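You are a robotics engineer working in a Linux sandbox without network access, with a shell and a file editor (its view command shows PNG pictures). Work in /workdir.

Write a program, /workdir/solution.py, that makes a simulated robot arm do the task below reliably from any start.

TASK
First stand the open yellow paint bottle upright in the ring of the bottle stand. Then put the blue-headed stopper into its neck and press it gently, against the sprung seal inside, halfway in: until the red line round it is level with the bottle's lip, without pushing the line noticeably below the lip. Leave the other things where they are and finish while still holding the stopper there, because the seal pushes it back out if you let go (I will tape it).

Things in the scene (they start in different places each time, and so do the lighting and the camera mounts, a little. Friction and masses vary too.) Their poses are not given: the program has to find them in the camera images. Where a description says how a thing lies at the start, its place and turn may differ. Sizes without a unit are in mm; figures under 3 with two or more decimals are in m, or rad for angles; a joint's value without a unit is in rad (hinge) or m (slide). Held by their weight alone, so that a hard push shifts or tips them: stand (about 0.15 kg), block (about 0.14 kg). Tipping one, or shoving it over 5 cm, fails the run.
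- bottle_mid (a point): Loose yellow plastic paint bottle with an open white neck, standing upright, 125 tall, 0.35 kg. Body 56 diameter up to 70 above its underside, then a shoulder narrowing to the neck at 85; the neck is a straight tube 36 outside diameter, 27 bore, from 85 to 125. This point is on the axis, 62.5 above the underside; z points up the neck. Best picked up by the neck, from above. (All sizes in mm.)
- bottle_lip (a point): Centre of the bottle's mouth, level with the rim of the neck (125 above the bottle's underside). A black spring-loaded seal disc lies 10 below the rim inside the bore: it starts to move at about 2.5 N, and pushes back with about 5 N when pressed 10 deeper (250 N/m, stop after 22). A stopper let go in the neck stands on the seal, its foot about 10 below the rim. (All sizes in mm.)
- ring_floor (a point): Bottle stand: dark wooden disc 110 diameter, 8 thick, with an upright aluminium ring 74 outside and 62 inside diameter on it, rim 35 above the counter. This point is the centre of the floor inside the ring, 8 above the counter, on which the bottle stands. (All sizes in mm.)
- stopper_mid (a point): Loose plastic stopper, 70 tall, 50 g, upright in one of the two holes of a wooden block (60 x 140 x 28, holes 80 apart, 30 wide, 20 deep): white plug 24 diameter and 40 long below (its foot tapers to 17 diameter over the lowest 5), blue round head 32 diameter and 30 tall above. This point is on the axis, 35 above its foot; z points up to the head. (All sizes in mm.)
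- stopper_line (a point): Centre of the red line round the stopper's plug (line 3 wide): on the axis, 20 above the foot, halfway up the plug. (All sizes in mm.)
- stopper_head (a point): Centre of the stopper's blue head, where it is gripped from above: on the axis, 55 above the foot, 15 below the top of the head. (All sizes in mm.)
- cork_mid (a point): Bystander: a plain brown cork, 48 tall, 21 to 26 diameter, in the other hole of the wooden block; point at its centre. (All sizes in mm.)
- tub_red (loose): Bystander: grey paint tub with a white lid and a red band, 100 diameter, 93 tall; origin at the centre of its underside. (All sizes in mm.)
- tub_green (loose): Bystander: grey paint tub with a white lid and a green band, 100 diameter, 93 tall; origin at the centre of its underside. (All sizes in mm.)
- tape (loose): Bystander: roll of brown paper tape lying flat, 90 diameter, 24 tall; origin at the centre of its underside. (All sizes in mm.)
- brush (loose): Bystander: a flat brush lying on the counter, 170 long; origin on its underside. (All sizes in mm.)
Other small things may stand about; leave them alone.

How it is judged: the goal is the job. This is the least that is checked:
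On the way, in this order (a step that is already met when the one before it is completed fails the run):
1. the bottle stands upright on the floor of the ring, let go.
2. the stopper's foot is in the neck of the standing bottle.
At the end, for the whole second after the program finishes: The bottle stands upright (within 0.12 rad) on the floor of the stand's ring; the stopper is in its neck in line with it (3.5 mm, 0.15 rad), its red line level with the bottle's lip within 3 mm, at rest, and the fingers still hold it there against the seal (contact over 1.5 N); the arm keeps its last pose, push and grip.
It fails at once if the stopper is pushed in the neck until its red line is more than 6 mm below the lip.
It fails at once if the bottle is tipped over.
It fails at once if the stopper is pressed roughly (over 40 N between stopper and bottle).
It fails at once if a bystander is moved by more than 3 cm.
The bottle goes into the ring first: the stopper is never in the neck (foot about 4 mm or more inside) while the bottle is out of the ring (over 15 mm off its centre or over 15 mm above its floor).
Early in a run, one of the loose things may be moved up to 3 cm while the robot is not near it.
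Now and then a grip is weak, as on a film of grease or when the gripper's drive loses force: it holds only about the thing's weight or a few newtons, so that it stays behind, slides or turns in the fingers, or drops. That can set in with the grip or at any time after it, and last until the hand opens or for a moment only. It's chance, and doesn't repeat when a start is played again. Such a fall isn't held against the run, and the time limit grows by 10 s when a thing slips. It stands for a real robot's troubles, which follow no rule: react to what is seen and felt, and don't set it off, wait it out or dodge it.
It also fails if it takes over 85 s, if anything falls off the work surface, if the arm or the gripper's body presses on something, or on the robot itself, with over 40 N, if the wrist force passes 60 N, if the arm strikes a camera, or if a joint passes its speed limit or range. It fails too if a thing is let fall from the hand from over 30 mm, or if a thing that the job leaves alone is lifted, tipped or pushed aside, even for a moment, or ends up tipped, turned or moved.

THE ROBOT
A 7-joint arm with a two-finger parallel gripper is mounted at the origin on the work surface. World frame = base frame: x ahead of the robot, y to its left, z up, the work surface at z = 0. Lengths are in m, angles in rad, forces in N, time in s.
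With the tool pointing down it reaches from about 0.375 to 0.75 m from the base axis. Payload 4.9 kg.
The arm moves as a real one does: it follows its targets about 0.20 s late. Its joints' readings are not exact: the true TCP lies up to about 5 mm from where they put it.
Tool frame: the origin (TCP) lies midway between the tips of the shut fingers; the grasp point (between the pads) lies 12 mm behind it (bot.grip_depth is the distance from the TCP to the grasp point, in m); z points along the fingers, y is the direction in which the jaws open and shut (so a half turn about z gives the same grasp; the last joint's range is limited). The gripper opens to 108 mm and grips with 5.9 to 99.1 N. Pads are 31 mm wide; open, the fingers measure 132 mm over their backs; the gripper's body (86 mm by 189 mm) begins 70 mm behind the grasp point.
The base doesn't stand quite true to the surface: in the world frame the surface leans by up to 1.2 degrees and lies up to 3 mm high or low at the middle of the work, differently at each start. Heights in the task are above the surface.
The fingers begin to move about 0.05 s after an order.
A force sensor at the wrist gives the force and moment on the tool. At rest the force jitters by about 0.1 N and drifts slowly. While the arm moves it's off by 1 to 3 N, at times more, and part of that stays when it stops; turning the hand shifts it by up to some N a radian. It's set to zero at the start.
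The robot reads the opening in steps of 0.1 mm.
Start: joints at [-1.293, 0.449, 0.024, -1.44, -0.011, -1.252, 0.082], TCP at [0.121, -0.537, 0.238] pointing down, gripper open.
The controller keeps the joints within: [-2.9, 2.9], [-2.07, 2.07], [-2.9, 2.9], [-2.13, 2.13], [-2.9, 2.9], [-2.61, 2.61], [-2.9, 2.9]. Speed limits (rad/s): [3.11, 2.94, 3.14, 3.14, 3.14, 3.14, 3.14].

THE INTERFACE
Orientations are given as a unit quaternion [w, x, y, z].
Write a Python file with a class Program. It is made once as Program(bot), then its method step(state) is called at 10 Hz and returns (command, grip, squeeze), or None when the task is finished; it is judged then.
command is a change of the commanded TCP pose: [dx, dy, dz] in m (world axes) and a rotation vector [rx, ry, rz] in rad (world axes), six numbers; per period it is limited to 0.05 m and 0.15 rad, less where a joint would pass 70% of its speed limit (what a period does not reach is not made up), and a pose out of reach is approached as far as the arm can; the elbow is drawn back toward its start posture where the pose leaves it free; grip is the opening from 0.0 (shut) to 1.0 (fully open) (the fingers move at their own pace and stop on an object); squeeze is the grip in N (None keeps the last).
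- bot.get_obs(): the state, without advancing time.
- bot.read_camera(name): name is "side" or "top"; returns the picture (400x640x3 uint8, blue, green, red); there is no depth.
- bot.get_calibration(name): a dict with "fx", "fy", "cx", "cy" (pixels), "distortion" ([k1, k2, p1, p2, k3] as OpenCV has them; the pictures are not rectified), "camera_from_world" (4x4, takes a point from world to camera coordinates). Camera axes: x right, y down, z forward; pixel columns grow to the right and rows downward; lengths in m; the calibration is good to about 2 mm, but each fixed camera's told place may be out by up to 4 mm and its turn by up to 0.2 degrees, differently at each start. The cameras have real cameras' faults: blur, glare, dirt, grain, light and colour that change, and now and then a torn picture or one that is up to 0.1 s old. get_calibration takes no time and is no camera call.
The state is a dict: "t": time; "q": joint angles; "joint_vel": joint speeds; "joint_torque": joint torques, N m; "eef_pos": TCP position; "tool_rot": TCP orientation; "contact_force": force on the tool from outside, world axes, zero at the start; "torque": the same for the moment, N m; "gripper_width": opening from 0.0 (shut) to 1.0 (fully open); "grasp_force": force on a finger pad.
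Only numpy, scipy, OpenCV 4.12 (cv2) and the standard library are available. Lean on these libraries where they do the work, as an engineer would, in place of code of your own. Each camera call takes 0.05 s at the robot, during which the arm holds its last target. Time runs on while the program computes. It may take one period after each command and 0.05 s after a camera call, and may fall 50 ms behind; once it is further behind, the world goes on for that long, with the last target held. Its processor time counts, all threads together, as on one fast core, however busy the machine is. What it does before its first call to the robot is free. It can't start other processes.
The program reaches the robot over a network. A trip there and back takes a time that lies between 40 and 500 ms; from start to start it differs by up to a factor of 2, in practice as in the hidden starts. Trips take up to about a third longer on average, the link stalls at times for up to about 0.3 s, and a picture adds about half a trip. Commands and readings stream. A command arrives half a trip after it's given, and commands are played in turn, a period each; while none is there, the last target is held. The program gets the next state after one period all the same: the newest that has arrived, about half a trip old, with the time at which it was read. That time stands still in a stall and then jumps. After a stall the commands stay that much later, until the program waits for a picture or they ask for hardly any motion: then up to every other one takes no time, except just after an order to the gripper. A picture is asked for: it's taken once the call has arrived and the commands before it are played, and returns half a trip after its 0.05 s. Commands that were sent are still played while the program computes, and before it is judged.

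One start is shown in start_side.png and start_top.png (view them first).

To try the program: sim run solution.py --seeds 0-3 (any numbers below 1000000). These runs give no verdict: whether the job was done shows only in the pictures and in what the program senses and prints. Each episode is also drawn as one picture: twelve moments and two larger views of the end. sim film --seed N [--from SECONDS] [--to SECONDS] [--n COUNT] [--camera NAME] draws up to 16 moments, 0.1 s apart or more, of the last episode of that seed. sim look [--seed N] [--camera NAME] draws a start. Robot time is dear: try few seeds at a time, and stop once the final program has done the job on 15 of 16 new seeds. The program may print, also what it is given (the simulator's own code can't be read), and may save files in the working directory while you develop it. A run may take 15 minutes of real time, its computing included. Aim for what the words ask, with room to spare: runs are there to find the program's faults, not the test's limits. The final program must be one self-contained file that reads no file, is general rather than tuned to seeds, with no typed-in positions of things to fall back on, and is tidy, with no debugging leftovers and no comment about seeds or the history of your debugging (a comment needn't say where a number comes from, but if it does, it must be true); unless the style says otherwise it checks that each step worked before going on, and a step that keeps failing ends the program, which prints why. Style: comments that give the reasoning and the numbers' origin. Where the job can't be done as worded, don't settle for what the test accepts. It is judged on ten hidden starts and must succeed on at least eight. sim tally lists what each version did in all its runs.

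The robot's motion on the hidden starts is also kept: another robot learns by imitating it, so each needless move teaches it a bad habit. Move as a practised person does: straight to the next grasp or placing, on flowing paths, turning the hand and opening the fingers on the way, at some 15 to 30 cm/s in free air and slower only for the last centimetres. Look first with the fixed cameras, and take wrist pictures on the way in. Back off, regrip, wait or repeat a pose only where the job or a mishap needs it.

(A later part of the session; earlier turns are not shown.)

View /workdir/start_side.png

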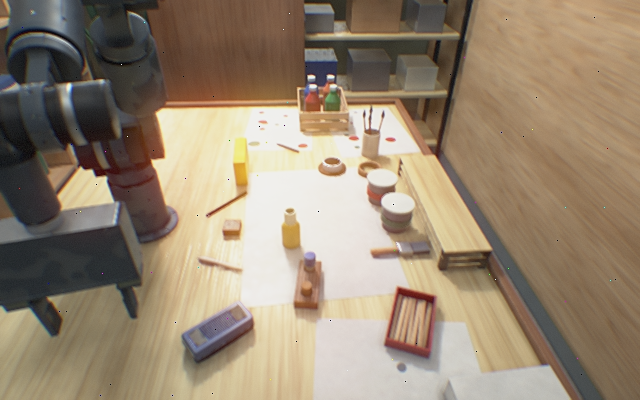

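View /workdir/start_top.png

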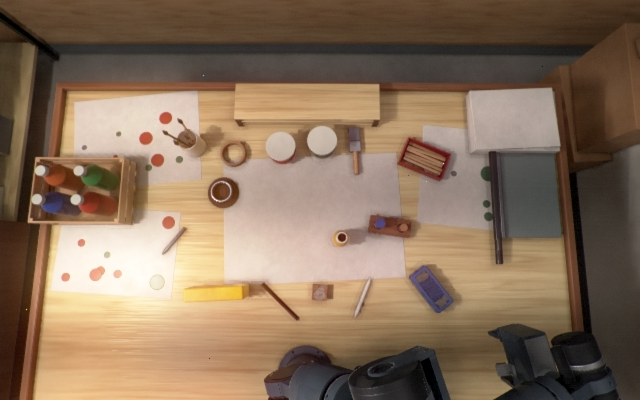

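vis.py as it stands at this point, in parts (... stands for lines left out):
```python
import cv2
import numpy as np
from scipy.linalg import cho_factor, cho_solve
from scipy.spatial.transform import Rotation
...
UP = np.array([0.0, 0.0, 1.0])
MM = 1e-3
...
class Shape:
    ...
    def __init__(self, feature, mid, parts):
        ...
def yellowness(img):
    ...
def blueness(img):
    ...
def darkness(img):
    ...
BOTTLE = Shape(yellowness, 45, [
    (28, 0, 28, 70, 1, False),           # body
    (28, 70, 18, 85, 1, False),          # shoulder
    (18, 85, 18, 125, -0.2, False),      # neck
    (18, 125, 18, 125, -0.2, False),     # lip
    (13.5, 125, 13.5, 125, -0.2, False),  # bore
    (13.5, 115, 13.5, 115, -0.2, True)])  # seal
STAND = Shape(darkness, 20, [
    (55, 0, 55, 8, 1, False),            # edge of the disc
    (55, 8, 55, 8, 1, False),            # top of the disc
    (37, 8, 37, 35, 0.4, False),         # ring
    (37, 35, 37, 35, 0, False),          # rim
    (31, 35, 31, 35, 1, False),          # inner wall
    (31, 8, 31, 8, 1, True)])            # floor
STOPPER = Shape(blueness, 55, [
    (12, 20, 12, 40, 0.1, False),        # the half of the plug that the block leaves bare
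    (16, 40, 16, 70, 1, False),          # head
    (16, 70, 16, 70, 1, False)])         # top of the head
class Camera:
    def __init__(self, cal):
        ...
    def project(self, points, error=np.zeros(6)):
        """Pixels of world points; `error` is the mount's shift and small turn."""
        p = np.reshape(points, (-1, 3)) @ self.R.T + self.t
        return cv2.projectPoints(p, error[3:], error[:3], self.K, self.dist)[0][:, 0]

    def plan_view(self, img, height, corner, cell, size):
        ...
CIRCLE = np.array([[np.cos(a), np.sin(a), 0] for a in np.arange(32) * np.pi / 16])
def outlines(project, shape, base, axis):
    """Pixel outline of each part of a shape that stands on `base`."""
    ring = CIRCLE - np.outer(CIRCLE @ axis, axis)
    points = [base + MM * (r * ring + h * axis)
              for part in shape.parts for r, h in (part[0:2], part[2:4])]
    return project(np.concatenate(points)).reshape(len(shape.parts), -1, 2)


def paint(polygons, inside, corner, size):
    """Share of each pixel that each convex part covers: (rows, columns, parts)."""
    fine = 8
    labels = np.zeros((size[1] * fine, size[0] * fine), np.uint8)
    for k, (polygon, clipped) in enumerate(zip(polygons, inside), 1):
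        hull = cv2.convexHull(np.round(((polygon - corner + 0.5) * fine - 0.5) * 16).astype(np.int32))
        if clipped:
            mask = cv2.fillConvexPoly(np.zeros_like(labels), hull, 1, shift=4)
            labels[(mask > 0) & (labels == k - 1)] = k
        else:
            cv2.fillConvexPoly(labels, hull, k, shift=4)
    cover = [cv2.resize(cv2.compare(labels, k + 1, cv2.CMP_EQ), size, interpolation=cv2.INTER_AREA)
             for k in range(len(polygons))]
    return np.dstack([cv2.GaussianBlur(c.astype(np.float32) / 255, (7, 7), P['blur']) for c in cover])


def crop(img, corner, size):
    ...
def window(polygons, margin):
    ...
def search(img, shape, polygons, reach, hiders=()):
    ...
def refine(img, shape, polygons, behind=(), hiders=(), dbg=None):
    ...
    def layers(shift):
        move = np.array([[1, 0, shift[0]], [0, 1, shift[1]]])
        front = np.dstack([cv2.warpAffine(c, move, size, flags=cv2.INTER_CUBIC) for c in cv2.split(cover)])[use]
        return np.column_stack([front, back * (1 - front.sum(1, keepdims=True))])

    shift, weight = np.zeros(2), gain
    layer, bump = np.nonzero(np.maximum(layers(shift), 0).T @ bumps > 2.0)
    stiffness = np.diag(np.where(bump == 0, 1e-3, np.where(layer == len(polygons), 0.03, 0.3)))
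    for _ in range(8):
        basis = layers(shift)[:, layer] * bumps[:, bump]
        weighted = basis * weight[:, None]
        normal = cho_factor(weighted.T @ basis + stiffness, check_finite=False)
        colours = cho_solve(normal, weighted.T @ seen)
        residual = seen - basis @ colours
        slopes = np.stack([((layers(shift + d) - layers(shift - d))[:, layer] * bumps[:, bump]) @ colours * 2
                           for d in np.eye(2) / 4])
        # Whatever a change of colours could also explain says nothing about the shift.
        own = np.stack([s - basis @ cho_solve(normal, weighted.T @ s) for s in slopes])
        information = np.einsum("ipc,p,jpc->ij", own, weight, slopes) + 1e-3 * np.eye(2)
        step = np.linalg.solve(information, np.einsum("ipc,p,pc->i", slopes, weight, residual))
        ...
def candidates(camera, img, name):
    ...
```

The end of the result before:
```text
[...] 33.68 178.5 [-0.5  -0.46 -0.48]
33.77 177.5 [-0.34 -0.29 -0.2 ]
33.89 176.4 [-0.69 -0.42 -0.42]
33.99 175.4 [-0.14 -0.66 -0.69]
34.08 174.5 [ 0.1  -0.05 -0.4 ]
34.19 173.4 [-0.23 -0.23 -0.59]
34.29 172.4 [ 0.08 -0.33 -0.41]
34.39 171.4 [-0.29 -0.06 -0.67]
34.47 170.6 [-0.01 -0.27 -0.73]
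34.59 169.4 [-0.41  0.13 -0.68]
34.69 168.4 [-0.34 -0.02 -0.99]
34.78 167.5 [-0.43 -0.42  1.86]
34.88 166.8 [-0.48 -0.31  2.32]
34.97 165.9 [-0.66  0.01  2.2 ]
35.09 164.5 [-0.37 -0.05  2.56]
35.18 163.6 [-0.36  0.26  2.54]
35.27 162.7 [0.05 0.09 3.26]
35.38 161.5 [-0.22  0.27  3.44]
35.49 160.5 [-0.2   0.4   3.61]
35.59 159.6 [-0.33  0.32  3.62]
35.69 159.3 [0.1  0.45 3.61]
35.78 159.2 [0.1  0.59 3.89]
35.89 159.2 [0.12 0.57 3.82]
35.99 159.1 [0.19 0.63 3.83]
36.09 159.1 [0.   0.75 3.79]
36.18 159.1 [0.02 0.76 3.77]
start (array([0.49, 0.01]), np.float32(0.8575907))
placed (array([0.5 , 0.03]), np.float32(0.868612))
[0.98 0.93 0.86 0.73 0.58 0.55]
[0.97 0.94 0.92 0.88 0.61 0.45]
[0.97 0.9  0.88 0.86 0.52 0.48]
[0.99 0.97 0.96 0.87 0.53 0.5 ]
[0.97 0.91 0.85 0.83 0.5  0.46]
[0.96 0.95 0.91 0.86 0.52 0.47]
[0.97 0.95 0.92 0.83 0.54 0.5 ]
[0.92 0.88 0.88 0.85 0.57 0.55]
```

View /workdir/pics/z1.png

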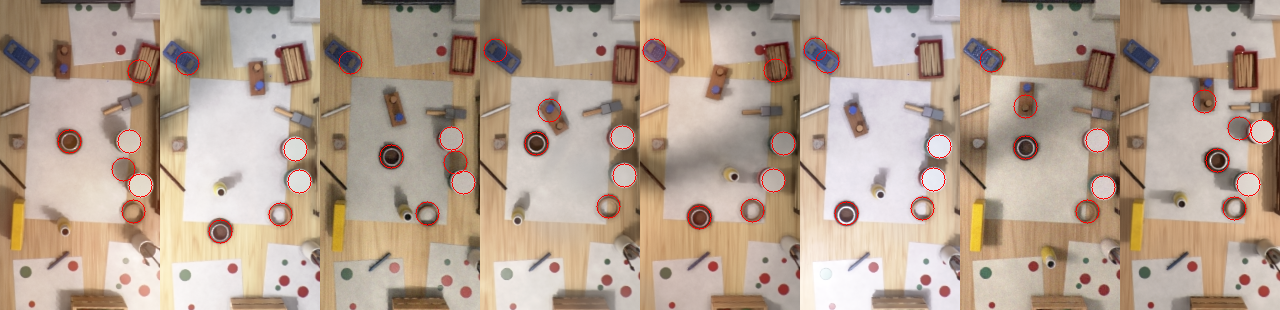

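```bash
cd /workdir; cat > solution.py <<'E'
"""Stand the paint bottle in its ring, then press the stopper halfway into its neck.

The bottle has 3 mm of play in the ring and the stopper's taper catches the bore
within 5 mm, while cameras and arm are each out by more than that.  So:

* things are measured to a fraction of a pixel by fitting their known shapes;
* one Kalman filter holds the things' places together with the errors of cameras,
  arm and surface.  Just before each insertion the held thing and its target are
  seen in the same picture, so that those errors cancel;
* depths are felt: the floor of the ring, and the step in force at the seal.

Lengths are in m; a number times MM, or in a Shape, is in mm.
"""
import cv2
import numpy as np
from scipy.linalg import cho_factor, cho_solve
from scipy.spatial.transform import Rotation

cv2.setNumThreads(1)

MM = 1e-3
PERIOD = 0.1
UP = np.array([0.0, 0.0, 1.0])

# Sizes from the task.
FLOOR, RIM = 8 * MM, 35 * MM    # the ring's floor and rim above the counter
LIP = 125 * MM                  # the bottle's lip above its underside
SEAL = 10 * MM                  # the seal at rest, below the lip
LINE = 20 * MM                  # the red line above the stopper's foot
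PRELOAD, SPRING = 2.5, 250.0    # the seal: N at which it starts to move, and N/m
FULL_OPENING = 108 * MM
REACH = (0.375, 0.75)

# Motion.  The arm is stiff (measured: about 15 N/mm) and what it does is known
# some 0.4 s after the order, so anything hard is approached at a creep.
CRUISE, ACCELERATION, CREEP = 0.28, 0.6, 0.007


class Failed(Exception):
    """A step keeps failing; the program ends."""


class Slipped(Exception):
    """The fingers no longer hold the thing."""


# ---------------------------------------------------------------------- things

def yellowness(img):
    """Pale wood is yellowish too, but has more red than green."""
    b, g, r = cv2.split(img)
    return (np.minimum(g, r) - b - 0.5 * np.abs(r - g)) / (b + g + r + 30)


def blueness(img):
    b, g, r = cv2.split(img)
    return (b - r) / (b + g + r + 30)


def darkness(img):
    return -np.log(img[..., 1] + 30)


class Shape:
    """A round thing as the cameras see it, from above.

    `parts` are painted in order.  Each is (radius, height, radius, height, shade,
    inside): the band between two circles about the axis; its rough value in the
    `feature` picture, where the surroundings are 0; and whether it shows only
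    through the part before it.  `middle` is the height of the point measured.
    """

    def __init__(self, feature, middle, parts):
        self.feature, self.middle, self.parts = feature, middle * MM, parts
        self.shades = np.float32([part[4] for part in parts])
        self.inside = [part[5] for part in parts]


SHAPES = {
    "bottle": Shape(yellowness, 45, [
        (28, 0, 28, 70, 1, False),             # body
        (28, 70, 18, 85, 1, False),            # shoulder
        (18, 85, 18, 125, -0.2, False),        # neck
        (18, 125, 18, 125, -0.2, False),       # lip
        (13.5, 125, 13.5, 125, -0.2, False),   # bore
        (13.5, 115, 13.5, 115, -0.2, True)]),  # seal
    "stand": Shape(darkness, 20, [
        (55, 0, 55, 8, 1, False),              # edge of the disc
        (55, 8, 55, 8, 1, False),              # top of the disc
        (37, 8, 37, 35, 0.4, False),           # ring
        (37, 35, 37, 35, 0, False),            # rim
        (31, 35, 31, 35, 1, False),            # inner wall
        (31, 8, 31, 8, 1, True)]),             # floor
    "stopper": Shape(blueness, 55, [
        (12, 20, 12, 40, 0.1, False),          # the half of the plug above the block
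        (16, 40, 16, 70, 1, False),            # head
        (16, 70, 16, 70, 1, False)])}          # top of the head
# Of the held stopper the side camera sees the plug, below the nearer finger.
HELD_STOPPER = Shape(None, 20, [
    (8.5, 0, 12, 5, 0, False),                 # taper
    (12, 5, 12, 18.5, 0, False),
    (12, 18.5, 12, 21.5, 0, False),            # red line
    (12, 21.5, 12, 40, 0, False),
    (16, 40, 16, 70, 0, False)])               # head

# Height of each thing's base above the counter at the start (the block is 28 tall
# and its holes are 20 deep).
RESTS_AT = {"bottle": 0.0, "stand": 0.0, "stopper": 8 * MM}
# What the top camera sees of each: height, feature, and rings as (outer radius, shade).
TOP_PATTERNS = {
    "bottle": (125, darkness, [(13, 1), (18.5, 0)]),
    "stand": (30, darkness, [(31, 1), (37, 0), (54, 1), (64, 0)]),
    "stopper": (78, blueness, [(16, 1), (28, 0)])}


class Grasp:
    def __init__(self, tips, top, width, squeeze):
        self.tips = tips * MM      # fingertips above the thing's base
        self.top = top * MM        # the thing's height
        self.width = width * MM    # its diameter between the pads
        self.squeeze = squeeze
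        self.opening = self.width + 34 * MM    # 17 mm a side covers the pointing error


# The tips stay 12 mm above the bottle's shoulder and 8 mm above the stopper's plug.
# The squeezes carry several times the load, yet let the thing slide before a jam
# reaches 40 N.
GRASPS = {"bottle": Grasp(97, 125, 36, 20.0), "stopper": Grasp(48, 70, 32, 15.0)}


# ---------------------------------------------------------------------- vision

class Camera:
    def __init__(self, calibration, blur):
        c = calibration
        self.K = np.array([[c["fx"], 0, c["cx"]], [0, c["fy"], c["cy"]], [0, 0, 1.0]])
        self.distortion = np.asarray(c["distortion"], float)
        pose = np.asarray(c["camera_from_world"], float)
        self.R, self.t = pose[:3, :3], pose[:3, 3]
        self.place = -self.R.T @ self.t
        self.blur = blur

    def project(self, points, error):
        """Pixels of world points; `error` is the mount's shift and small turn."""
        p = np.reshape(points, (-1, 3)) @ self.R.T + self.t
        return cv2.projectPoints(p, error[3:], error[:3], self.K, self.distortion)[0][:, 0]

    def plan_view(self, img, height, cell):
        """The picture redrawn on a level plane ahead of the arm, and each cell's (x, y)."""
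        xs, ys = np.arange(0.2, 0.84, cell), np.arange(-0.62, 0.62, cell)
        origin = self.R @ [xs[0], ys[0], height] + self.t
        to_camera = np.column_stack([self.R[:, :2] * cell, origin])
        maps = cv2.initUndistortRectifyMap(self.K, self.distortion, np.linalg.inv(to_camera),
                                           np.eye(3), (len(xs), len(ys)), cv2.CV_32FC1)
        plan = cv2.remap(img, *maps, cv2.INTER_LINEAR, borderMode=cv2.BORDER_REPLICATE)
        return plan.astype(np.float32), np.dstack(np.meshgrid(xs, ys))


def peaks(score, places, apart):
    """Local maxima as (score, place), best first."""
    found = score == cv2.dilate(score, np.ones((apart, apart), np.uint8))
    score, places = score[found], places[found]
    return [(score[i], places[i]) for i in np.argsort(-score)[:8]]


def candidates(camera, img, name):
    """Likely places of a thing within reach, by correlation with its top's pattern."""
    height, feature, rings = TOP_PATTERNS[name]
    radii, shades = zip(*rings)
    cell = 2
    plan, places = camera.plan_view(img, height * MM, cell * MM)
    plan = feature(plan)
    half = int(radii[-1] / cell)
    radius = cell * np.hypot(*np.mgrid[-half:half + 1, -half:half + 1])
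    mask = np.float32(radius <= radii[-1])
    template = np.float32(shades + (0,))[np.searchsorted(radii, radius)]
    template = cv2.GaussianBlur(template, (0, 0), 0.8)
    template = (template - np.average(template, weights=mask)) * mask
    mean, square = (cv2.filter2D(p, -1, mask / mask.sum()) for p in (plan, plan ** 2))
    faint = 0.03 if feature is blueness else 0.1    # less contrast than this is grain
    spread = np.sqrt(mask.sum() * (np.maximum(square - mean ** 2, 0) + faint ** 2))
    score = cv2.filter2D(plan, -1, template / np.linalg.norm(template)) / spread
    distance = np.linalg.norm(places, axis=2)
    score[(distance < REACH[0] - 0.03) | (distance > REACH[1] + 0.03)] = -1
    return peaks(score, places, 15)


def tub_places(camera, img):
    """Centres of circles the size of a tub's lid (the stand and the tape pass too)."""
    cell = 4
    plan, places = camera.plan_view(img, 93 * MM, cell * MM)
    grey = cv2.GaussianBlur(darkness(plan), (0, 0), 0.7)
    gradient = cv2.Sobel(grey, -1, 1, 0) + 1j * cv2.Sobel(grey, -1, 0, 1)
    # Doubled angles make light-on-dark and dark-on-light edges count alike.
    edge = gradient ** 2 / (np.abs(gradient) ** 2 + 0.01)
    y, x = np.mgrid[-15:16, -15:16]
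    ring = np.exp(-(np.hypot(x, y) - 50 / cell) ** 2)
    ring = ring / ring.sum() * np.exp(2j * np.arctan2(y, x))
    score = cv2.filter2D(edge.real, -1, ring.real) + cv2.filter2D(edge.imag, -1, ring.imag)
    # Measured: lids score above 0.8, straight-edged clutter below 0.65.
    return [place for value, place in peaks(score, places, 21) if value > 0.7]


CIRCLE = np.array([[np.cos(a), np.sin(a), 0] for a in np.arange(32) * np.pi / 16])


def outlines(project, shape, base, axis):
    """Pixel outline of each part of a shape that stands on `base`."""
    circle = CIRCLE - np.outer(CIRCLE @ axis, axis)
    points = [base + MM * (r * circle + h * axis)
              for part in shape.parts for r, h in (part[0:2], part[2:4])]
    return project(np.concatenate(points)).reshape(len(shape.parts), -1, 2)


class Window:
    """The piece of a picture around some outlines."""

    FINE = 8    # outlines are drawn this much finer than the pixels

    def __init__(self, polygons, margin):
        points = polygons.reshape(-1, 2)
        self.corner = np.floor(points.min(0)) - margin
        self.size = tuple(int(n) for n in np.ceil(points.max(0)) + margin - self.corner + 1)

    def crop(self, img):
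        centre = self.corner + (np.array(self.size) - 1) / 2
        return cv2.getRectSubPix(img, self.size, tuple(map(float, centre))).astype(np.float32)

    def paint(self, polygons, inside, blur):
        """Share of each pixel that each convex part covers: (rows, columns, parts)."""
        labels = np.zeros((self.size[1] * self.FINE, self.size[0] * self.FINE), np.uint8)
        for label, (polygon, clipped) in enumerate(zip(polygons, inside), 1):
            fine = (polygon - self.corner + 0.5) * self.FINE - 0.5
            hull = cv2.convexHull(np.int32(np.round(fine * 16)))
            if clipped:
                mask = cv2.fillConvexPoly(np.zeros_like(labels), hull, 1, shift=4)
                labels[(mask > 0) & (labels == label - 1)] = label
            else:
                cv2.fillConvexPoly(labels, hull, label, shift=4)
        shares = [cv2.resize(cv2.compare(labels, k + 1, cv2.CMP_EQ), self.size,
                             interpolation=cv2.INTER_AREA) for k in range(len(polygons))]
        return np.dstack([cv2.GaussianBlur(np.float32(s) / 255, (7, 7), blur) for s in shares])

    def clear_of(self, hiders):
        """Pixels that none of the convex `hiders` touches."""
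        mask = np.zeros(self.size[::-1], np.uint8)
        for polygon in hiders:
            hull = cv2.convexHull(np.int32(np.round((polygon - self.corner) * 16)))
            cv2.fillConvexPoly(mask, hull, 1, shift=4)
        return cv2.dilate(mask, np.ones((3, 3), np.uint8)) == 0


def with_surroundings(cover):
    """Mask of a painted shape and the three pixels around it."""
    return cv2.dilate(np.uint8(cover.sum(2) > 0.5), np.ones((7, 7), np.uint8)) > 0


def search(img, shape, polygons, reach, hiders=()):
    """Whole-pixel shift, up to `reach`, at which the shape fits best, and the correlation."""
    inner, outer = Window(polygons, 4), Window(polygons, 4 + reach)
    cover = inner.paint(polygons, shape.inside, 0.7)
    template, mask = cover @ shape.shades, np.float32(with_surroundings(cover))
    seen, clear = shape.feature(outer.crop(img)), np.float32(outer.clear_of(hiders))
    seen -= seen.mean()

    def total(picture, pattern):
        return cv2.matchTemplate(clear * picture, mask * pattern, cv2.TM_CCORR)

    # Normalised correlation over those pixels of the mask that are not hidden.
    count, sum_s, sum_t = total(1, 1) + 1e-3, total(seen, 1), total(1, template)
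    spread = ((total(seen ** 2, 1) - sum_s ** 2 / count)
              * (total(1, template ** 2) - sum_t ** 2 / count))
    score = (total(seen, template) - sum_s * sum_t / count) / np.sqrt(np.maximum(spread, 1e-3))
    score[total(1, np.abs(template)) < 0.3 * np.abs(template).sum()] = 0
    _, best, _, where = cv2.minMaxLoc(score)
    return np.array(where, float) - reach, best


def refine(img, shape, polygons, blur, hiders=(), behind=()):
    """Sub-pixel shift of a shape, and its covariance; None if too little of it shows.

    The picture is explained as the blurred parts in front of a background, each
    with a colour of its own that may vary smoothly (shading, shadows).  Colours
    and shift are found together by robust least squares, so no colour is assumed.
    `behind` holds (outline, inside) of the parts of known things in the background.
    """
    window = Window(polygons, 6)
    cover = window.paint(polygons, shape.inside, blur)
    use = with_surroundings(cover) & window.clear_of(hiders)
    if use.sum() < 60:
        return None
    back = np.ones((use.sum(), 1))
    if behind:
        known = window.paint(*zip(*behind), blur)[use]
        back = np.column_stack([1 - known.sum(1), known])

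    # Blur mixes light, which goes about as the square of the pixel value;
    # `even` weighs the pixels so that their grain counts alike again.
    raw = window.crop(img)[use].astype(float)
    seen = raw ** 2 / (2 * raw.mean())
    even = np.maximum(raw.mean(1) / raw.mean(), 0.4) ** -2

    # Each layer's colour is a constant plus bumps six pixels apart.
    rows, cols = np.nonzero(use)
    grid = np.mgrid[0:window.size[1] + 3:6, 0:window.size[0] + 3:6].reshape(2, -1)
    bumps = np.exp(-((rows[:, None] - grid[0]) ** 2 + (cols[:, None] - grid[1]) ** 2) / 32)
    bumps = np.column_stack([np.ones(len(rows)), bumps])

    def layers(shift):
        move = np.column_stack([np.eye(2), shift])
        front = np.dstack([cv2.warpAffine(c, move, window.size, flags=cv2.INTER_CUBIC)
                           for c in cv2.split(cover)])[use]
        return np.column_stack([front, back * (1 - front.sum(1, keepdims=True))])

    shift, weight = np.zeros(2), even
    layer, bump = np.nonzero(np.maximum(layers(shift), 0).T @ bumps > 2)
    bumps = bumps[:, bump]
    # The plain background may vary more freely than the parts do.
    ridge = np.diag(np.where(bump == 0, 1e-3, np.where(layer == len(polygons), 0.03, 0.3)))
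    for turn in range(10):
        basis = layers(shift)[:, layer] * bumps
        weighted = basis * weight[:, None]
        normal = cho_factor(weighted.T @ basis + ridge)
        colours = cho_solve(normal, weighted.T @ seen)
        residual = seen - basis @ colours
        slopes = np.stack([2 * ((layers(shift + d) - layers(shift - d))[:, layer] * bumps) @ colours
                           for d in np.eye(2) / 4])
        # What a change of colours could explain as well says nothing about the shift.
        own = np.stack([s - basis @ cho_solve(normal, weighted.T @ s) for s in slopes])
        information = np.einsum("ipc,p,jpc->ij", own, weight, slopes) + 1e-3 * np.eye(2)
        step = np.linalg.solve(information, np.einsum("ipc,p,pc->i", slopes, weight, residual))
        shift += np.clip(step, -0.8, 0.8)
        misfit = (residual ** 2).mean(1) * even
        typical = max(np.median(misfit), 4.0)
        weight = even / (1 + misfit / (6 * typical))
        if turn > 1 and np.abs(step).max() < 0.02:
            break
    # Tenfold, because neighbouring pixels and the three colours err together.
    return shift, 10 * typical * np.linalg.inv(information)


# ------------------------------------------------------------------ estimation

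class Belief:
    """Extended Kalman filter over named blocks of numbers.

    Models are functions of a dict of the blocks; they are differentiated numerically.
    """

    def __init__(self, sigmas):
        ends = np.cumsum([len(s) for s in sigmas.values()])
        self.slices = {name: slice(end - len(s), end) for (name, s), end in zip(sigmas.items(), ends)}
        self.x = np.zeros(ends[-1])
        self.P = np.diag(np.concatenate(list(sigmas.values())) ** 2)

    @property
    def mean(self):
        return self._blocks(self.x.copy())

    def _blocks(self, x):
        return {name: x[where] for name, where in self.slices.items()}

    def _linearise(self, model):
        value = np.atleast_1d(model(self.mean))
        nudged = [model(self._blocks(x)) for x in self.x + 1e-6 * np.eye(len(self.x))]
        return value, (np.reshape(nudged, (len(self.x), -1)) - value).T / 1e-6

    def observe(self, model, value, covariance, gate=np.inf):
        """Take in a measurement, unless it is more than `gate` sigmas off."""
        expected, H = self._linearise(model)
        S = H @ self.P @ H.T + covariance
        surprise = value - expected
        if surprise @ np.linalg.solve(S, surprise) > gate ** 2:
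            return False
        gain = self.P @ H.T @ np.linalg.inv(S)
        self.x += gain @ surprise
        self.P -= gain @ S @ gain.T
        return True

    def assign(self, name, model, sigmas):
        """Set a block to what a model gives, with some added doubt."""
        where = self.slices[name]
        self.x[where], rows = self._linearise(model)
        F = np.eye(len(self.x))
        F[where] = rows
        self.P = F @ self.P @ F.T
        self.doubt(name, sigmas)

    def doubt(self, name, sigmas):
        where = self.slices[name]
        self.P[where, where] += np.diag(np.square(sigmas))


def normal(b):
    return np.array([-b["surface"][1], -b["surface"][2], 1.0])


def above_counter(b, point):
    """Height over the surface, which pivots about the middle of the reach."""
    return point[2] - b["surface"] @ [1, point[0] - np.mean(REACH), point[1]]


def true_tcp(b, reading):
    """Joint offsets give an error that turns with the base and varies slowly with the pose."""
    azimuth = np.arctan2(reading[1], reading[0])
    pose = [1, np.hypot(*reading[:2]) - np.mean(REACH), reading[2] - 0.15, azimuth]
    radial, across, up = pose @ b["arm"].reshape(4, 3)
    c, s = np.cos(azimuth), np.sin(azimuth)
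    return reading + [c * radial - s * across, s * radial + c * across, up]


class Scene:
    """Where the things are, from pictures and from touch."""

    def __init__(self, bot):
        self.bot = bot
        # The blurs, in pixels, are those that fitted sample pictures best.
        self.cameras = {name: Camera(bot.get_calibration(name), blur)
                        for name, blur in (("top", 0.5), ("side", 0.75))}
        # Sigmas are a little over half the bounds that the task gives.
        mount = [2.5 * MM] * 3 + [0.002] * 3
        self.belief = Belief({
            "top": mount, "side": mount,
            "surface": [2 * MM, 0.012, 0.012],
            "arm": [2.5 * MM] * 3 + [0.005] * 6 + [1.5 * MM] * 3,
            "grasp": [0.0] * 3,    # the held thing's axis from the TCP, in tool axes
            **{name: [0.0] * 3 for name in SHAPES},
            # A thing's fit in the side picture errs alike each time (pixels).
            **{name + " bias": [0.1, 0.2] for name in SHAPES}})
        self.held = None
        self.tcp = self.turn = None
        self.tubs = []

    def feel(self, state):
        self.tcp = np.array(state["eef_pos"], float)
        self.turn = Rotation.from_quat(state["tool_rot"], scalar_first=True).as_matrix()

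    def pose(self, name, b=None):
        """A thing's base point and axis."""
        b = b or self.belief.mean
        axis = normal(b)
        if name != self.held:
            return b[name], axis
        jaw = self.turn[:, 1]
        axis = axis - (axis @ jaw) * jaw    # the pads square it up
        return true_tcp(b, self.tcp) + self.turn @ b["grasp"] - GRASPS[name].tips * axis, axis

    def point(self, name, height, b=None):
        base, axis = self.pose(name, b)
        return base + height * axis

    def reading_at(self, point):
        """What the arm reads when its TCP is truly at `point`."""
        return 2 * point - true_tcp(self.belief.mean, point)

    def reading_to_put(self, point, turn=None):
        """What the arm reads, with the tool at `turn`, when the held thing's base is at `point`."""
        turn = self.turn if turn is None else turn
        base, axis = self.pose(self.held)
        return self.reading_at(point + GRASPS[self.held].tips * axis - turn @ self.belief.mean["grasp"])

    # What handling does to the things.

    def put(self, name, place, sigma, height):
        """A thing stands `height` above the counter, somewhere near `place`."""
        self.belief.assign(name, lambda b: np.append(place[:2], 0), [sigma, sigma, 0.05])
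        self.belief.observe(lambda b: above_counter(b, b[name]), height, (0.3 * MM) ** 2)

    def grip(self, name):
        """The jaws centre a thing one way; the other two ways it stays where it stood."""
        def offset(b):
            return self.turn.T @ (self.point(name, GRASPS[name].tips, b) - true_tcp(b, self.tcp))
        self.belief.assign("grasp", lambda b: offset(b) * [1, 0, 1], np.array([0.8, 0.3, 0.5]) * MM)
        self.held = name

    def let_go(self):
        if self.held:
            self.belief.assign(self.held, lambda b: self.pose(self.held, b)[0], [0.6 * MM] * 3)
        self.held = None

    def touch(self, target, height):
        """The held thing's base is felt to be `height` above the target's."""
        def gap(b):
            return (self.pose(self.held, b)[0] - b[target]) @ normal(b)
        if not self.belief.observe(gap, height, (0.6 * MM) ** 2, gate=4):
            self.belief.doubt("grasp", [0, 0, 20 * MM])    # it has slid in the fingers
            self.belief.observe(gap, height, (0.6 * MM) ** 2)

    # Pictures.

    def projector(self, camera):
        error = self.belief.mean[camera]
        return lambda points: self.cameras[camera].project(points, error)

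    def shape(self, name):
        return HELD_STOPPER if name == self.held == "stopper" else SHAPES[name]

    def hand_outlines(self, project, opening):
        """Fingers (with a margin for the arm's error), gripper body and wrist."""
        jaw = opening / 2 / MM
        boxes = [((-22, 22), (jaw, jaw + 13), (-82, 1)), ((-22, 22), (-jaw, -jaw - 13), (-82, 1)),
                 ((-43, 43), (-95, 95), (-180, -82)), ((-55, 55), (-55, 55), (-450, -180))]
        tcp = true_tcp(self.belief.mean, self.tcp)
        corners = [np.reshape(np.meshgrid(*box), (3, -1)).T * MM @ self.turn.T + tcp for box in boxes]
        return corners, [project(c) for c in corners]

    def surroundings(self, camera, name, opening):
        """What hides a thing in a picture, and what shows behind it."""
        project, eye = self.projector(camera), self.cameras[camera].place
        hiders, behind = self.hand_outlines(project, opening)[1], []
        distance = {n: np.linalg.norm(self.point(n, SHAPES[n].middle) - eye) for n in SHAPES}
        for other in sorted(SHAPES, key=distance.get, reverse=True):
            if other != name:
                polygons = outlines(project, self.shape(other), *self.pose(other))
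                if distance[other] < distance[name]:
                    hiders += list(polygons)
                else:
                    behind += zip(polygons, self.shape(other).inside)
        stand, axis = self.pose("stand")
        if name == "bottle" and self.in_ring():
            wall = [stand + r * MM * CIRCLE + h * axis for r, h in ((30, RIM), (37, RIM), (37, 0))]
            for i in np.nonzero(CIRCLE @ (eye - stand) > 0)[0]:
                hiders.append(project(np.concatenate([c[[i - 1, i]] for c in wall])))
        return hiders, behind

    def in_ring(self):
        offset = self.pose("bottle")[0] - self.pose("stand")[0]
        return np.hypot(*offset[:2]) < 10 * MM and offset[2] < RIM - 5 * MM

    def sight(self, camera, img, name, opening, reach):
        """A thing's pixel in a picture and its covariance, or None if it is not there."""
        project, shape = self.projector(camera), self.shape(name)
        hiders, behind = self.surroundings(camera, name, opening)
        polygons = outlines(project, shape, *self.pose(name))
        shift = np.zeros(2)
        if reach and shape.feature:
            shift, score = search(img, shape, polygons, reach, hiders)
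            if score < 0.55:
                return None
        fit = refine(img, shape, polygons + shift, self.cameras[camera].blur, hiders, behind)
        if fit is None or np.abs(fit[0]).max() > 3.5:
            return None
        # The added 0.1 pixel stands for what changes with background and shadows.
        pixel = project(self.point(name, shape.middle))[0] + shift + fit[0]
        return pixel, fit[1] + 0.1 ** 2 * np.eye(2)

    def take_in(self, camera, name, sighting, gate=np.inf):
        shape = self.shape(name)
        pixel, covariance = sighting
        if shape is HELD_STOPPER:    # no bias is known for the plug
            covariance = covariance + np.diag([0.1, 0.3]) ** 2

        def model(b):
            at = self.cameras[camera].project(self.point(name, shape.middle, b), b[camera])[0]
            return at + b[name + " bias"] if camera == "side" and shape is SHAPES[name] else at
        return self.belief.observe(model, pixel, covariance, gate)

    def survey(self):
        """Find everything: the top picture proposes places and the side picture confirms."""
        pictures = {name: self.bot.read_camera(name) for name in self.cameras}
        for name, shape in SHAPES.items():
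            rated = []
            for score, place in candidates(self.cameras["top"], pictures["top"], name)[:4]:
                polygons = outlines(self.projector("side"), shape, np.append(place, RESTS_AT[name]), UP)
                rated.append((score + search(pictures["side"], shape, polygons, 6)[1], place))
            score, place = max(rated, key=lambda r: r[0])
            if score < 1.25:    # measured: the things score above 1.5 of 2, clutter less
                return f"the {name} is not to be seen"
            self.put(name, place, 0.03, RESTS_AT[name])
        for camera, reach in (("top", 0), ("side", 6)):
            for name in SHAPES:
                sighting = self.sight(camera, pictures[camera], name, FULL_OPENING, reach)
                if sighting is None and camera == "side":
                    continue    # hidden behind another thing; it is looked at again later
                if sighting is None or not self.take_in(camera, name, sighting, gate=5):
                    return f"the pictures disagree about the {name}"
        self.tubs = [place for place in tub_places(self.cameras["top"], pictures["top"])
                     if np.linalg.norm(place - self.pose("stand")[0][:2]) > 0.05]
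        return None

    def look(self, *names, reach=15):
        """Measure things again with the side camera; returns those that were seen.

        The arm stands over them, so the top camera is of no use.  15 pixels cover
        a move of 3 cm.  A surprise may be a torn picture, so it is believed only
        at the second look: then the thing has been moved, or has slid in the hand.
        """
        seen = set()
        for second in (False, True):
            img = self.bot.read_camera("side")
            state = self.bot.get_obs()
            self.feel(state)
            for name in [n for n in names if n not in seen]:
                sighting = self.sight("side", img, name, state["gripper_width"] * FULL_OPENING, reach)
                if sighting is None:
                    continue
                if not self.take_in("side", name, sighting, gate=4):
                    if not second:
                        continue
                    if name == self.held:
                        self.belief.doubt("grasp", [5 * MM, 0, 20 * MM])
                    else:
                        base = self.pose(name)[0]
                        self.put(name, base, 0.1, above_counter(self.belief.mean, base))
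                    self.take_in("side", name, sighting)
                seen.add(name)
            if len(seen) == len(names):
                break
        return seen


# ---------------------------------------------------------------------- motion

def flowing_path(points, blend, end_speed):
    """One point a period along a polyline with rounded corners, and the share done at each."""
    points = [p for i, p in enumerate(points) if i == 0 or np.linalg.norm(p - points[i - 1]) > 1e-5]
    if len(points) == 1:
        return points, [1.0]
    u = np.linspace(0, 1, 40)[:, None]
    curve = [points[0]]
    for i in range(1, len(points) - 1):
        corner, ends = points[i], []
        for j in (i - 1, i + 1):
            leg = points[j] - corner
            room = 0.95 if j in (0, len(points) - 1) else 0.49    # inner legs serve two corners
            ends.append(corner + leg * min(room, blend[i - 1] / np.linalg.norm(leg)))
        curve += list((1 - u) ** 2 * ends[0] + 2 * u * (1 - u) * corner + u ** 2 * ends[1])
    curve = np.array(curve + [points[-1]])
    along = np.append(0, np.cumsum(np.linalg.norm(np.diff(curve, axis=0), axis=1)))

    def at(distances):
        return np.column_stack([np.interp(distances, along, c) for c in curve.T])

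    # As fast as the bends allow, within the acceleration both ways.
    s, ds = np.linspace(0, along[-1], 120, retstep=True)
    bend = np.linalg.norm(np.diff(at(s), 2, axis=0), axis=1) / ds ** 2
    limit = np.r_[0, np.minimum(CRUISE ** 2, 1.5 * ACCELERATION / (bend + 1e-9)), end_speed ** 2]
    speed = np.sqrt((limit + 2 * ACCELERATION * np.abs(s - s[:, None])).min(1))
    times = np.append(0, np.cumsum(2 * ds / (speed[1:] + speed[:-1])))
    ticks = np.linspace(0, times[-1], int(np.ceil(times[-1] / PERIOD)) + 1)[1:]
    return at(np.interp(ticks, times, s)), ticks / times[-1]


def distance_to_segment(point, start, end):
    leg = end - start
    share = np.clip((point - start) @ leg / max(leg @ leg, 1e-9), 0, 1)
    return np.linalg.norm(start + share * leg - point)


def at_height(point, z):
    return np.append(point[:2], z)


# ------------------------------------------------------------------------ task

class Program:
    """The job is a generator that yields one command a period."""

    def __init__(self, bot):
        self.scene = Scene(bot)
        self.job = self.run()
        self.state = None
        self.target = self.target_turn = None    # the commanded pose
        self.opening, self.squeeze = FULL_OPENING, None
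        self.heading = None

    def step(self, state):
        self.state = state
        self.scene.feel(state)
        try:
            command = next(self.job, None)
        except Failed as reason:
            print(f"Stopped: {reason}.")
            return None
        if command is None:
            return None
        return command, self.opening / FULL_OPENING, self.squeeze

    def run(self):
        self.target = self.scene.tcp
        self.target_turn = Rotation.from_matrix(self.scene.turn)
        for _ in range(4):
            trouble = self.scene.survey()
            if not trouble:
                break
        else:
            raise Failed(trouble)
        # The jaws shut along the side camera's line of sight: they centre a thing
        # in the direction that this camera cannot judge, and it sees the other.
        sight = self.scene.pose("stand")[0] - self.scene.cameras["side"].place
        self.heading = np.arctan2(-sight[0], sight[1])
        yield from self.persist("bottle", self.stand_bottle)
        yield from self.persist("stopper", self.fit_stopper)
        print("Done: holding the stopper with its line at the lip.")

    def persist(self, name, attempt):
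        for _ in range(4):
            try:
                return (yield from attempt())
            except Slipped:
                print(f"The {name} slipped; taking it again.")
                yield from self.recover(name)
        raise Failed(f"the {name} keeps slipping")

    # Sensing and moving.

    @property
    def push(self):
        """Upward force on the tool."""
        return self.state["contact_force"][2]

    @property
    def width(self):
        return self.state["gripper_width"] * FULL_OPENING

    def hand(self, yaw=0.0):
        """Pointing squarely at the surface, turned by `yaw` from the working heading."""
        lean = Rotation.from_rotvec(np.cross(UP, normal(self.scene.belief.mean)))
        return lean * Rotation.from_euler("yz", [np.pi, self.heading + yaw])

    def command(self, position=None, turn=None):
        """One period's order; the held thing is checked after each."""
        position = self.target if position is None else position
        turn = self.target_turn if turn is None else turn
        change = np.append(position - self.target, (turn * self.target_turn.inv()).as_rotvec())
        self.target, self.target_turn = position, turn
        yield change
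        if self.scene.held and self.width < GRASPS[self.scene.held].width - 5 * MM:
            raise Slipped

    def travel(self, points, blend=(), turn=None, turning=(0.0, 1.0), end_speed=0.0):
        """Follow a flowing path, turning the hand during the given share of it."""
        first = self.target_turn
        swing = np.zeros(3) if turn is None else (turn * first.inv()).as_rotvec()
        for position, share in zip(*flowing_path([self.target, *points], blend, end_speed)):
            u = np.interp(share, turning, (0, 1))
            yield from self.command(position, Rotation.from_rotvec(swing * u * u * (3 - 2 * u)) * first)

    def settle(self):
        """Wait for the lagging arm to arrive, then count commands from where it is."""
        for _ in range(12):
            before, then = self.scene.tcp, self.state["t"]
            yield from self.command()
            elapsed = self.state["t"] - then
            if (np.linalg.norm(self.scene.tcp - before) < 0.012 * elapsed
                    and np.linalg.norm(self.scene.tcp - self.target) < 4 * MM):
                return
        self.target = self.scene.tcp

    def aim(self, name, height):
        """The command that puts the held thing's base on another's axis; the arm must be at rest."""
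        return self.scene.reading_to_put(self.scene.point(name, height)) + self.target - self.scene.tcp

    def sink(self, goal, speed):
        """One period down the surface's normal, drawing onto the line through `goal`."""
        axis = normal(self.scene.belief.mean)
        height = (self.target - goal) @ axis
        aside = self.target - goal - height * axis
        yield from self.command(goal + 0.3 * aside + (height - speed * PERIOD) * axis)

    def close_on(self, name):
        grasp = GRASPS[name]
        self.opening, self.squeeze = 0.0, grasp.squeeze
        for _ in range(25):
            yield from self.command()
            if self.state["grasp_force"] > 0.5 * grasp.squeeze or self.width < grasp.width + 0.7 * MM:
                break
        yield from self.command()
        self.scene.grip(name)
        if abs(self.width - grasp.width) > 5 * MM:
            raise Slipped

    def release(self, name):
        self.scene.let_go()
        self.opening = GRASPS[name].opening
        for _ in range(15):
            if self.width > GRASPS[name].width + 8 * MM:
                return
            yield from self.command()
        raise Failed("the fingers do not open")

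    def grasp_pose(self, name):
        return self.scene.reading_at(self.scene.point(name, GRASPS[name].tips))

    def over(self, name):
        """Above a thing, high enough for the side camera to see it under the fingers."""
        return self.scene.reading_at(self.scene.point(name, GRASPS[name].top + 40 * MM))

    def recover(self, name):
        """After a slip: open, rise clear of the thing, and find it again."""
        scene = self.scene
        below = scene.pose(name)[0]
        scene.held = None
        self.opening = GRASPS[name].opening
        yield from self.travel([at_height(self.target, max(self.target[2], self.over(name)[2]))])
        yield from self.settle()
        # It may have stayed where it stood, or have fallen under the hand.
        stood = scene.pose(name)[0]
        guesses = [(stood, RESTS_AT[name])]
        if np.linalg.norm((below - stood)[:2]) > 20 * MM:
            guesses.append((below, 0.0))
        holder, seat = ("stand", FLOOR) if name == "bottle" else ("bottle", LIP - SEAL)
        inside = scene.point(holder, seat)
        if np.linalg.norm((below - inside)[:2]) < 10 * MM:
            guesses.insert(0, (inside, above_counter(scene.belief.mean, inside)))
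        for place, height in guesses:
            scene.put(name, place, 0.05, height)
            if scene.look(name, reach=25):
                return
        raise Failed(f"the {name} fell and is not standing where it can be taken")

    # The bottle.

    def stand_bottle(self):
        scene = self.scene
        if scene.in_ring():    # it slid out of the fingers into the ring
            return
        yield from self.pick_bottle()
        yield from self.carry_bottle()
        for _ in range(5):
            yield from self.settle()
            if "bottle" not in scene.look("bottle", "stand"):
                raise Slipped
            if (yield from self.lower_bottle()):
                break
        else:
            raise Failed("the bottle does not go into the ring")
        yield from self.release("bottle")
        # The same picture shows whether the stopper has been moved meanwhile.
        seen = scene.look("bottle", "stopper")
        if "bottle" not in seen or not scene.in_ring():
            raise Failed("the bottle is not standing in the ring")

    def pick_bottle(self):
        scene = self.scene
        self.opening = GRASPS["bottle"].opening
        # A straight line from the start may cut inside the arm's reach: bow it outward.
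        above = self.over("bottle")
        middle = (self.target + above) / 2
        radius = np.hypot(*middle[:2])
        wanted = min(np.hypot(*above[:2]), REACH[0] + 0.07)
        bow = 2.2 * max(wanted - radius, 0) * at_height(middle, 0) / radius
        yield from self.travel([middle + bow, above], [1.0], self.hand())
        if not scene.look("bottle"):
            raise Failed("the bottle is no longer to be seen")
        # If it has been moved, come over it again before the fingers pass its lip.
        goal = self.grasp_pose("bottle")
        yield from self.travel([at_height(goal, self.target[2] - 12 * MM), goal], [20 * MM])
        yield from self.close_on("bottle")
        # With the bottle still on the counter, this ties the arm's frame to the camera's.
        scene.look("bottle", "stand")

    def carry_bottle(self):
        """Carry it low, so that a fall would be short, unless something tall is in the way."""
        scene = self.scene
        start, end = scene.pose("bottle")[0][:2], scene.pose("stand")[0][:2]
        # Radii: the bottle's 28 mm, the tub's 50 or the block's 110 about the
        # stopper, and for a tub 30 mm that it may have been moved.
        tall = [(tub, 115 * MM) for tub in scene.tubs] + [(scene.pose("stopper")[0][:2], 140 * MM)]
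        crowded = any(distance_to_segment(place, start, end) < min(room, np.linalg.norm(place - end) - MM)
                      for place, room in tall)
        # 25 mm over the rim still clears it if the neck slides to the fingertips.
        hover = scene.reading_to_put(scene.point("stand", RIM + 25 * MM))
        if crowded:
            z = hover[2] + 55 * MM
            yield from self.travel([at_height(self.target, z), at_height(hover, z), hover], [30 * MM] * 2)
        else:
            yield from self.travel([at_height(self.target, hover[2]), hover], [35 * MM])

    def lower_bottle(self):
        """Lower it until it touches; True if that is the floor, else lift it off the rim."""
        scene = self.scene
        goal, floor = self.aim("stand", FLOOR), scene.reading_to_put(scene.point("stand", FLOOR))
        depth, unloaded = RIM - FLOOR, self.push
        if np.linalg.norm((goal - self.target)[:2]) > 6 * MM:    # the stand has been moved
            yield from self.travel([at_height(goal, self.target[2])])
        while self.push - unloaded < 2.5:
            sent, gap = self.target[2] - goal[2], scene.tcp[2] - floor[2]
            if gap < -10 * MM:
                raise Failed("there is no floor under the bottle")
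            # Creep from 4 mm above the rim until it is surely passed, and likewise at the floor.
            obstacle = depth if gap > depth - 3 * MM else 0
            yield from self.sink(goal, np.clip(5 * (sent - obstacle - 4 * MM), CREEP, 0.07))
        gap = scene.tcp[2] - floor[2]
        landed = gap < 10 * MM
        if landed or abs(gap - depth) < 5 * MM:
            scene.touch("stand", FLOOR if landed else RIM)
        # Take back what was ordered beyond the touch.
        yield from self.command(at_height(self.target, goal[2] + gap + (0 if landed else 7 * MM)))
        if not landed:
            print("The bottle met the ring; looking again.")
        return landed

    # The stopper.

    def fit_stopper(self):
        scene = self.scene
        yield from self.pick_stopper()
        yield from self.carry_stopper()
        for _ in range(5):
            yield from self.settle()
            scene.look("bottle", "stopper")
            if (yield from self.press()):
                return
        raise Failed("the stopper does not go into the neck")

    def stopper_yaw(self):
        """The least turn that keeps the gripper's body, low at this grasp, off the bottle's neck."""
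        neck = self.scene.pose("bottle")[0] - self.scene.pose("stopper")[0]
        for yaw in sorted(np.linspace(-1.5, 1.5, 31), key=abs):
            outside = np.abs(self.hand(yaw).inv().apply(neck)[:2]) - np.array([43, 95]) * MM
            if np.linalg.norm(np.maximum(outside, 0)) > 33 * MM:    # the neck's 18 mm and 15 to spare
                return yaw
        return 0.0

    def pick_stopper(self):
        scene = self.scene
        self.opening = GRASPS["stopper"].opening
        goal = self.grasp_pose("stopper")
        clear = max(self.target[2], scene.reading_at(scene.point("bottle", LIP + 30 * MM))[2])
        yield from self.travel([at_height(self.target, clear), at_height(goal, clear - 15 * MM), goal],
                               [25 * MM, 50 * MM], self.hand(self.stopper_yaw()), (0.2, 0.8))
        yield from self.close_on("stopper")

    def carry_stopper(self):
        """Straight up out of the block and past the cork's height, then over to the neck."""
        scene, turn = self.scene, self.hand()
        hover = scene.reading_to_put(scene.point("bottle", LIP + 18 * MM), turn.as_matrix())
        yield from self.travel([at_height(self.target, hover[2]), hover], [70 * MM], turn, (0.25, 0.95))

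    def press(self):
        """Push the stopper in; True when it is there, else lift it off the lip."""
        scene = self.scene
        goal, lip = self.aim("bottle", LIP), scene.reading_to_put(scene.point("bottle", LIP))
        record, seal = [], None
        unloaded = self.push
        while True:
            sent, depth = goal[2] - self.target[2], lip[2] - scene.tcp[2]
            force = self.push - unloaded
            record.append((depth, force))
            if force > 7:
                break
            if seal is None and force > 1.5 and depth > 5 * MM:
                seal = (depth + record[-2][0]) / 2
            if seal is None and depth > SEAL + 9 * MM:
                raise Failed("no seal")
            left = np.inf if seal is None else seal + LINE - SEAL - sent
            if left < 0.05 * MM:
                break
            yield from self.sink(goal, min(np.clip(5 * (-sent - 4 * MM), CREEP, 0.07), left / PERIOD))
        if seal is None:
            yield from self.command(goal + 10 * MM * UP)
            return False
        for _ in range(7):
            yield from self.command()
        print("seal", seal, "force", self.push - unloaded, "depth", lip[2] - scene.tcp[2])
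        return True
E
cat > dev.py <<'E'
import pickle,time,os
exec(open('/workdir/solution.py').read())
np.set_printoptions(suppress=True,precision=2,linewidth=200)
_P=Program
class Bot:
    def __init__(s,b): s.b=b;s.pics=[];s.cal={}
    def get_calibration(s,n): s.cal[n]=s.b.get_calibration(n);return s.cal[n]
    def get_obs(s): return s.b.get_obs()
    def read_camera(s,n):
        im=s.b.read_camera(n);s.pics.append((n,im,s.b.get_obs()));return im
EV=[]
_ob=Belief.observe
def ob(self,model,value,cov,gate=np.inf):
    e=np.atleast_1d(value-model(self.mean));r=_ob(self,model,value,cov,gate);self.last=e;return r
Belief.observe=ob
_ti=Scene.take_in
def ti(self,cam,name,sg,gate=np.inf):
    r=_ti(self,cam,name,sg,gate);EV.append(f"{self.bot.pics[-1][2]['t']:.1f} {cam} {name} inn {self.belief.last} sd {np.sqrt(np.diag(sg[1]))} {'' if r else 'REJ'}");return r
Scene.take_in=ti
_si=Scene.sight
def si(self,cam,img,name,*a):
    r=_si(self,cam,img,name,*a)
    if r is None: EV.append(f"{self.bot.pics[-1][2]['t']:.1f} {cam} {name} UNSEEN")
    return r
Scene.sight=si
_to=Scene.touch
def to(self,t,h):
    off=(self.pose(self.held)[0]-self.point(t,h))*1000;_to(self,t,h);EV.append(f'touch {t} {h} {off}')
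Scene.touch=to
class Program(_P):
    def __init__(s,bot):
        s.b=Bot(bot);super().__init__(s.b);s.log=[];s.id=int(time.time()*1000)%10**8
    def step(s,st):
        r=super().step(st)
        g=s.job;names=[]
        while g is not None and getattr(g,'gi_frame',None): names.append(g.gi_code.co_name);g=g.gi_yieldfrom
        s.log.append((st,s.target.copy(),s.opening,'/'.join(names[3:-1])))
        if r is None or len(s.log)%40==0:
            t=dict(log=s.log,pics=s.b.pics,cal=s.b.cal,ev=EV,belief=s.scene.belief.mean)
            pickle.dump(t,open(f'data/r{s.id}.pkl','wb'))
        if r is None:
            print('id',s.id,'surface',s.scene.belief.mean['surface']*1000)
            for e in EV[6:]:
                if os.path.exists('verbose') or 'REJ' in e or 'UNSEEN' in e or 'touch' in e: print(e)
        return r
E
touch verbose; sim run dev.py --seeds 0-3
```

```text
seed 0: ran (15.44 s, 0.39 s of it while the program computed)
  peaks (forces smoothed over 0.04 s; joint_speed as a share of its limit): {'wrist_N': 22.0, 'joint_speed': 0.64}
  printed:
    Stopped: the bottle is not standing in the ring.
    id 15302021 surface [  1.64 -13.69   7.76]
    4.6 side bottle inn [ 2.78 -1.79] sd [0.1  0.12] REJ
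    4.8 side bottle inn [ 2.76 -1.83] sd [0.1  0.12] REJ
    4.8 side bottle inn [ 2.75 -1.86] sd [0.1  0.12] 
    6.4 side bottle inn [-0.16 -2.69] sd [0.11 0.15] REJ
    6.4 side stand inn [ 0.   -0.13] sd [0.1 0.1] 
    6.6 side bottle inn [-0.14 -2.63] sd [0.11 0.15] 
    9.9 side bottle inn [-0.97 -0.48] sd [0.1  0.13] 
    9.9 side stand inn [0.09 0.07] sd [0.1  0.11] 
    touch stand 0.008 [ 0.3  -0.03  2.59]
    13.9 side bottle inn [-0.02  5.24] sd [0.11 0.23] REJ
    13.9 side stopper inn [0.15 0.48] sd [0.13 0.13] 
    14.1 side bottle UNSEEN
seed 1: ran (20.58 s, 0.33 s of it while the program computed)
  peaks (forces smoothed over 0.04 s; joint_speed as a share of its limit): {'wrist_N': 47.87, 'joint_speed': 0.56}
  printed:
    The bottle met the ring; looking again.
    The bottle met the ring; looking again.
    Stopped: the bottle is not standing in the ring.
    id 15301800 surface [ -1.06 -12.45   7.85]
    4.3 side bottle inn [-0.11 -0.14] sd [0.1  0.11] 
    5.8 side bottle inn [-2.8   0.63] sd [0.1  0.15] REJ
    5.8 side stand UNSEEN
    6.0 side bottle inn [-2.8   1.06] sd [0.1  0.13] REJ
    6.0 side bottle inn [-2.8   1.06] sd [0.1  0.13] 
    6.0 side stand UNSEEN
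    8.9 side bottle inn [ 0.1  -0.57] sd [0.1  0.11] 
    8.9 side stand inn [-0.   -0.23] sd [0.11 0.11] 
    12.4 side bottle inn [-0.19 -0.83] sd [0.11 0.12] REJ
    12.4 side stand inn [ 0.06 -0.13] sd [0.11 0.11] 
    12.6 side bottle inn [-0.19 -0.85] sd [0.11 0.12] REJ
    12.6 side bottle inn [-0.19 -0.85] sd [0.11 0.12] 
    15.2 side bottle inn [-0.15 -1.04] sd [0.11 0.12] REJ
    15.2 side stand inn [ 0.04 -0.13] sd [0.11 0.11] 
    15.4 side bottle inn [-0.12 -1.14] sd [0.11 0.12] REJ
    15.4 side bottle inn [-0.12 -1.14] sd [0.11 0.12] 
    touch stand 0.008 [ 0.05 -0.15  0.08]
    19.1 side bottle inn [0.19 2.07] sd [0.13 0.2 ] REJ
    19.1 side stopper inn [-0.06 -0.01] sd [0.11 0.12] 
    19.2 side bottle inn [0.18 1.92] sd [0.13 0.21] REJ
    19.2 side bottle inn [0.04 1.88] sd [0.13 0.21] 
seed 2: ran (15.12 s, 0.58 s of it while the program computed)
  peaks (forces smoothed over 0.04 s; joint_speed as a share of its limit): {'wrist_N': 18.0, 'joint_speed': 0.56}
  printed:
    Stopped: the bottle is not standing in the ring.
    id 15301799 surface [ 0.68 -2.7  12.95]
    4.9 side bottle inn [-0.04  0.15] sd [0.1  0.11] 
    6.5 side bottle inn [ 0.02 -0.57] sd [0.1  0.15] 
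    6.5 side stand inn [ 2.23 -5.75] sd [0.1 0.1] REJ
    6.7 side stand inn [ 2.26 -5.75] sd [0.1 0.1] REJ
    6.7 side stand inn [ 2.26 -5.76] sd [0.1 0.1] 
    9.5 side bottle inn [ 0.04 -0.89] sd [0.1  0.11] 
    9.5 side stand inn [0.05 0.15] sd [0.1 0.1] 
    touch stand 0.008 [ 0.84 -0.38  0.51]
    13.6 side bottle inn [-0.01  3.92] sd [0.11 0.2 ] REJ
    13.6 side stopper inn [-0.02  0.05] sd [0.12 0.12] 
    13.8 side bottle inn [-0.01  3.89] sd [0.11 0.21] REJ
    13.8 side bottle inn [-0.06  3.8 ] sd [0.11 0.21] 
seed 3: ran (15.25 s, 0.37 s of it while the program computed)
  peaks (forces smoothed over 0.04 s; joint_speed as a share of its limit): {'wrist_N': 16.48, 'joint_speed': 0.58}
  printed:
    Stopped: the bottle is not standing in the ring.
    id 15301824 surface [-0.08 10.27  2.81]
    4.7 side bottle inn [-5.72  0.14] sd [0.11 0.13] REJ
    4.8 side bottle inn [-5.74  0.13] sd [0.11 0.12] REJ
    4.8 side bottle inn [-5.75  0.13] sd [0.11 0.12] 
    6.4 side bottle inn [ 0.35 -0.82] sd [0.12 0.16] 
    6.4 side stand inn [ 0.04 -0.21] sd [0.1 0.1] 
    9.9 side bottle inn [ 0.05 -1.17] sd [0.1  0.12] 
    9.9 side stand inn [-0.05 -0.06] sd [0.1  0.11] 
    touch stand 0.008 [ 0.52 -0.01  1.4 ]
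    13.8 side bottle inn [0.01 4.61] sd [0.11 0.17] REJ
    13.8 side stopper inn [-0.06  0.  ] sd [0.12 0.12] 
    13.9 side bottle inn [0.02 4.65] sd [0.11 0.16] REJ
    13.9 side bottle inn [0.12 4.62] sd [0.11 0.16] 
seed 0 drawn, picture: /workdir/pics/film_15_0.png
seed 1 drawn, picture: /workdir/pics/film_15_1.png
seed 2 drawn, picture: /workdir/pics/film_15_2.png
seed 3 drawn, picture: /workdir/pics/film_15_3.png
4 run
```

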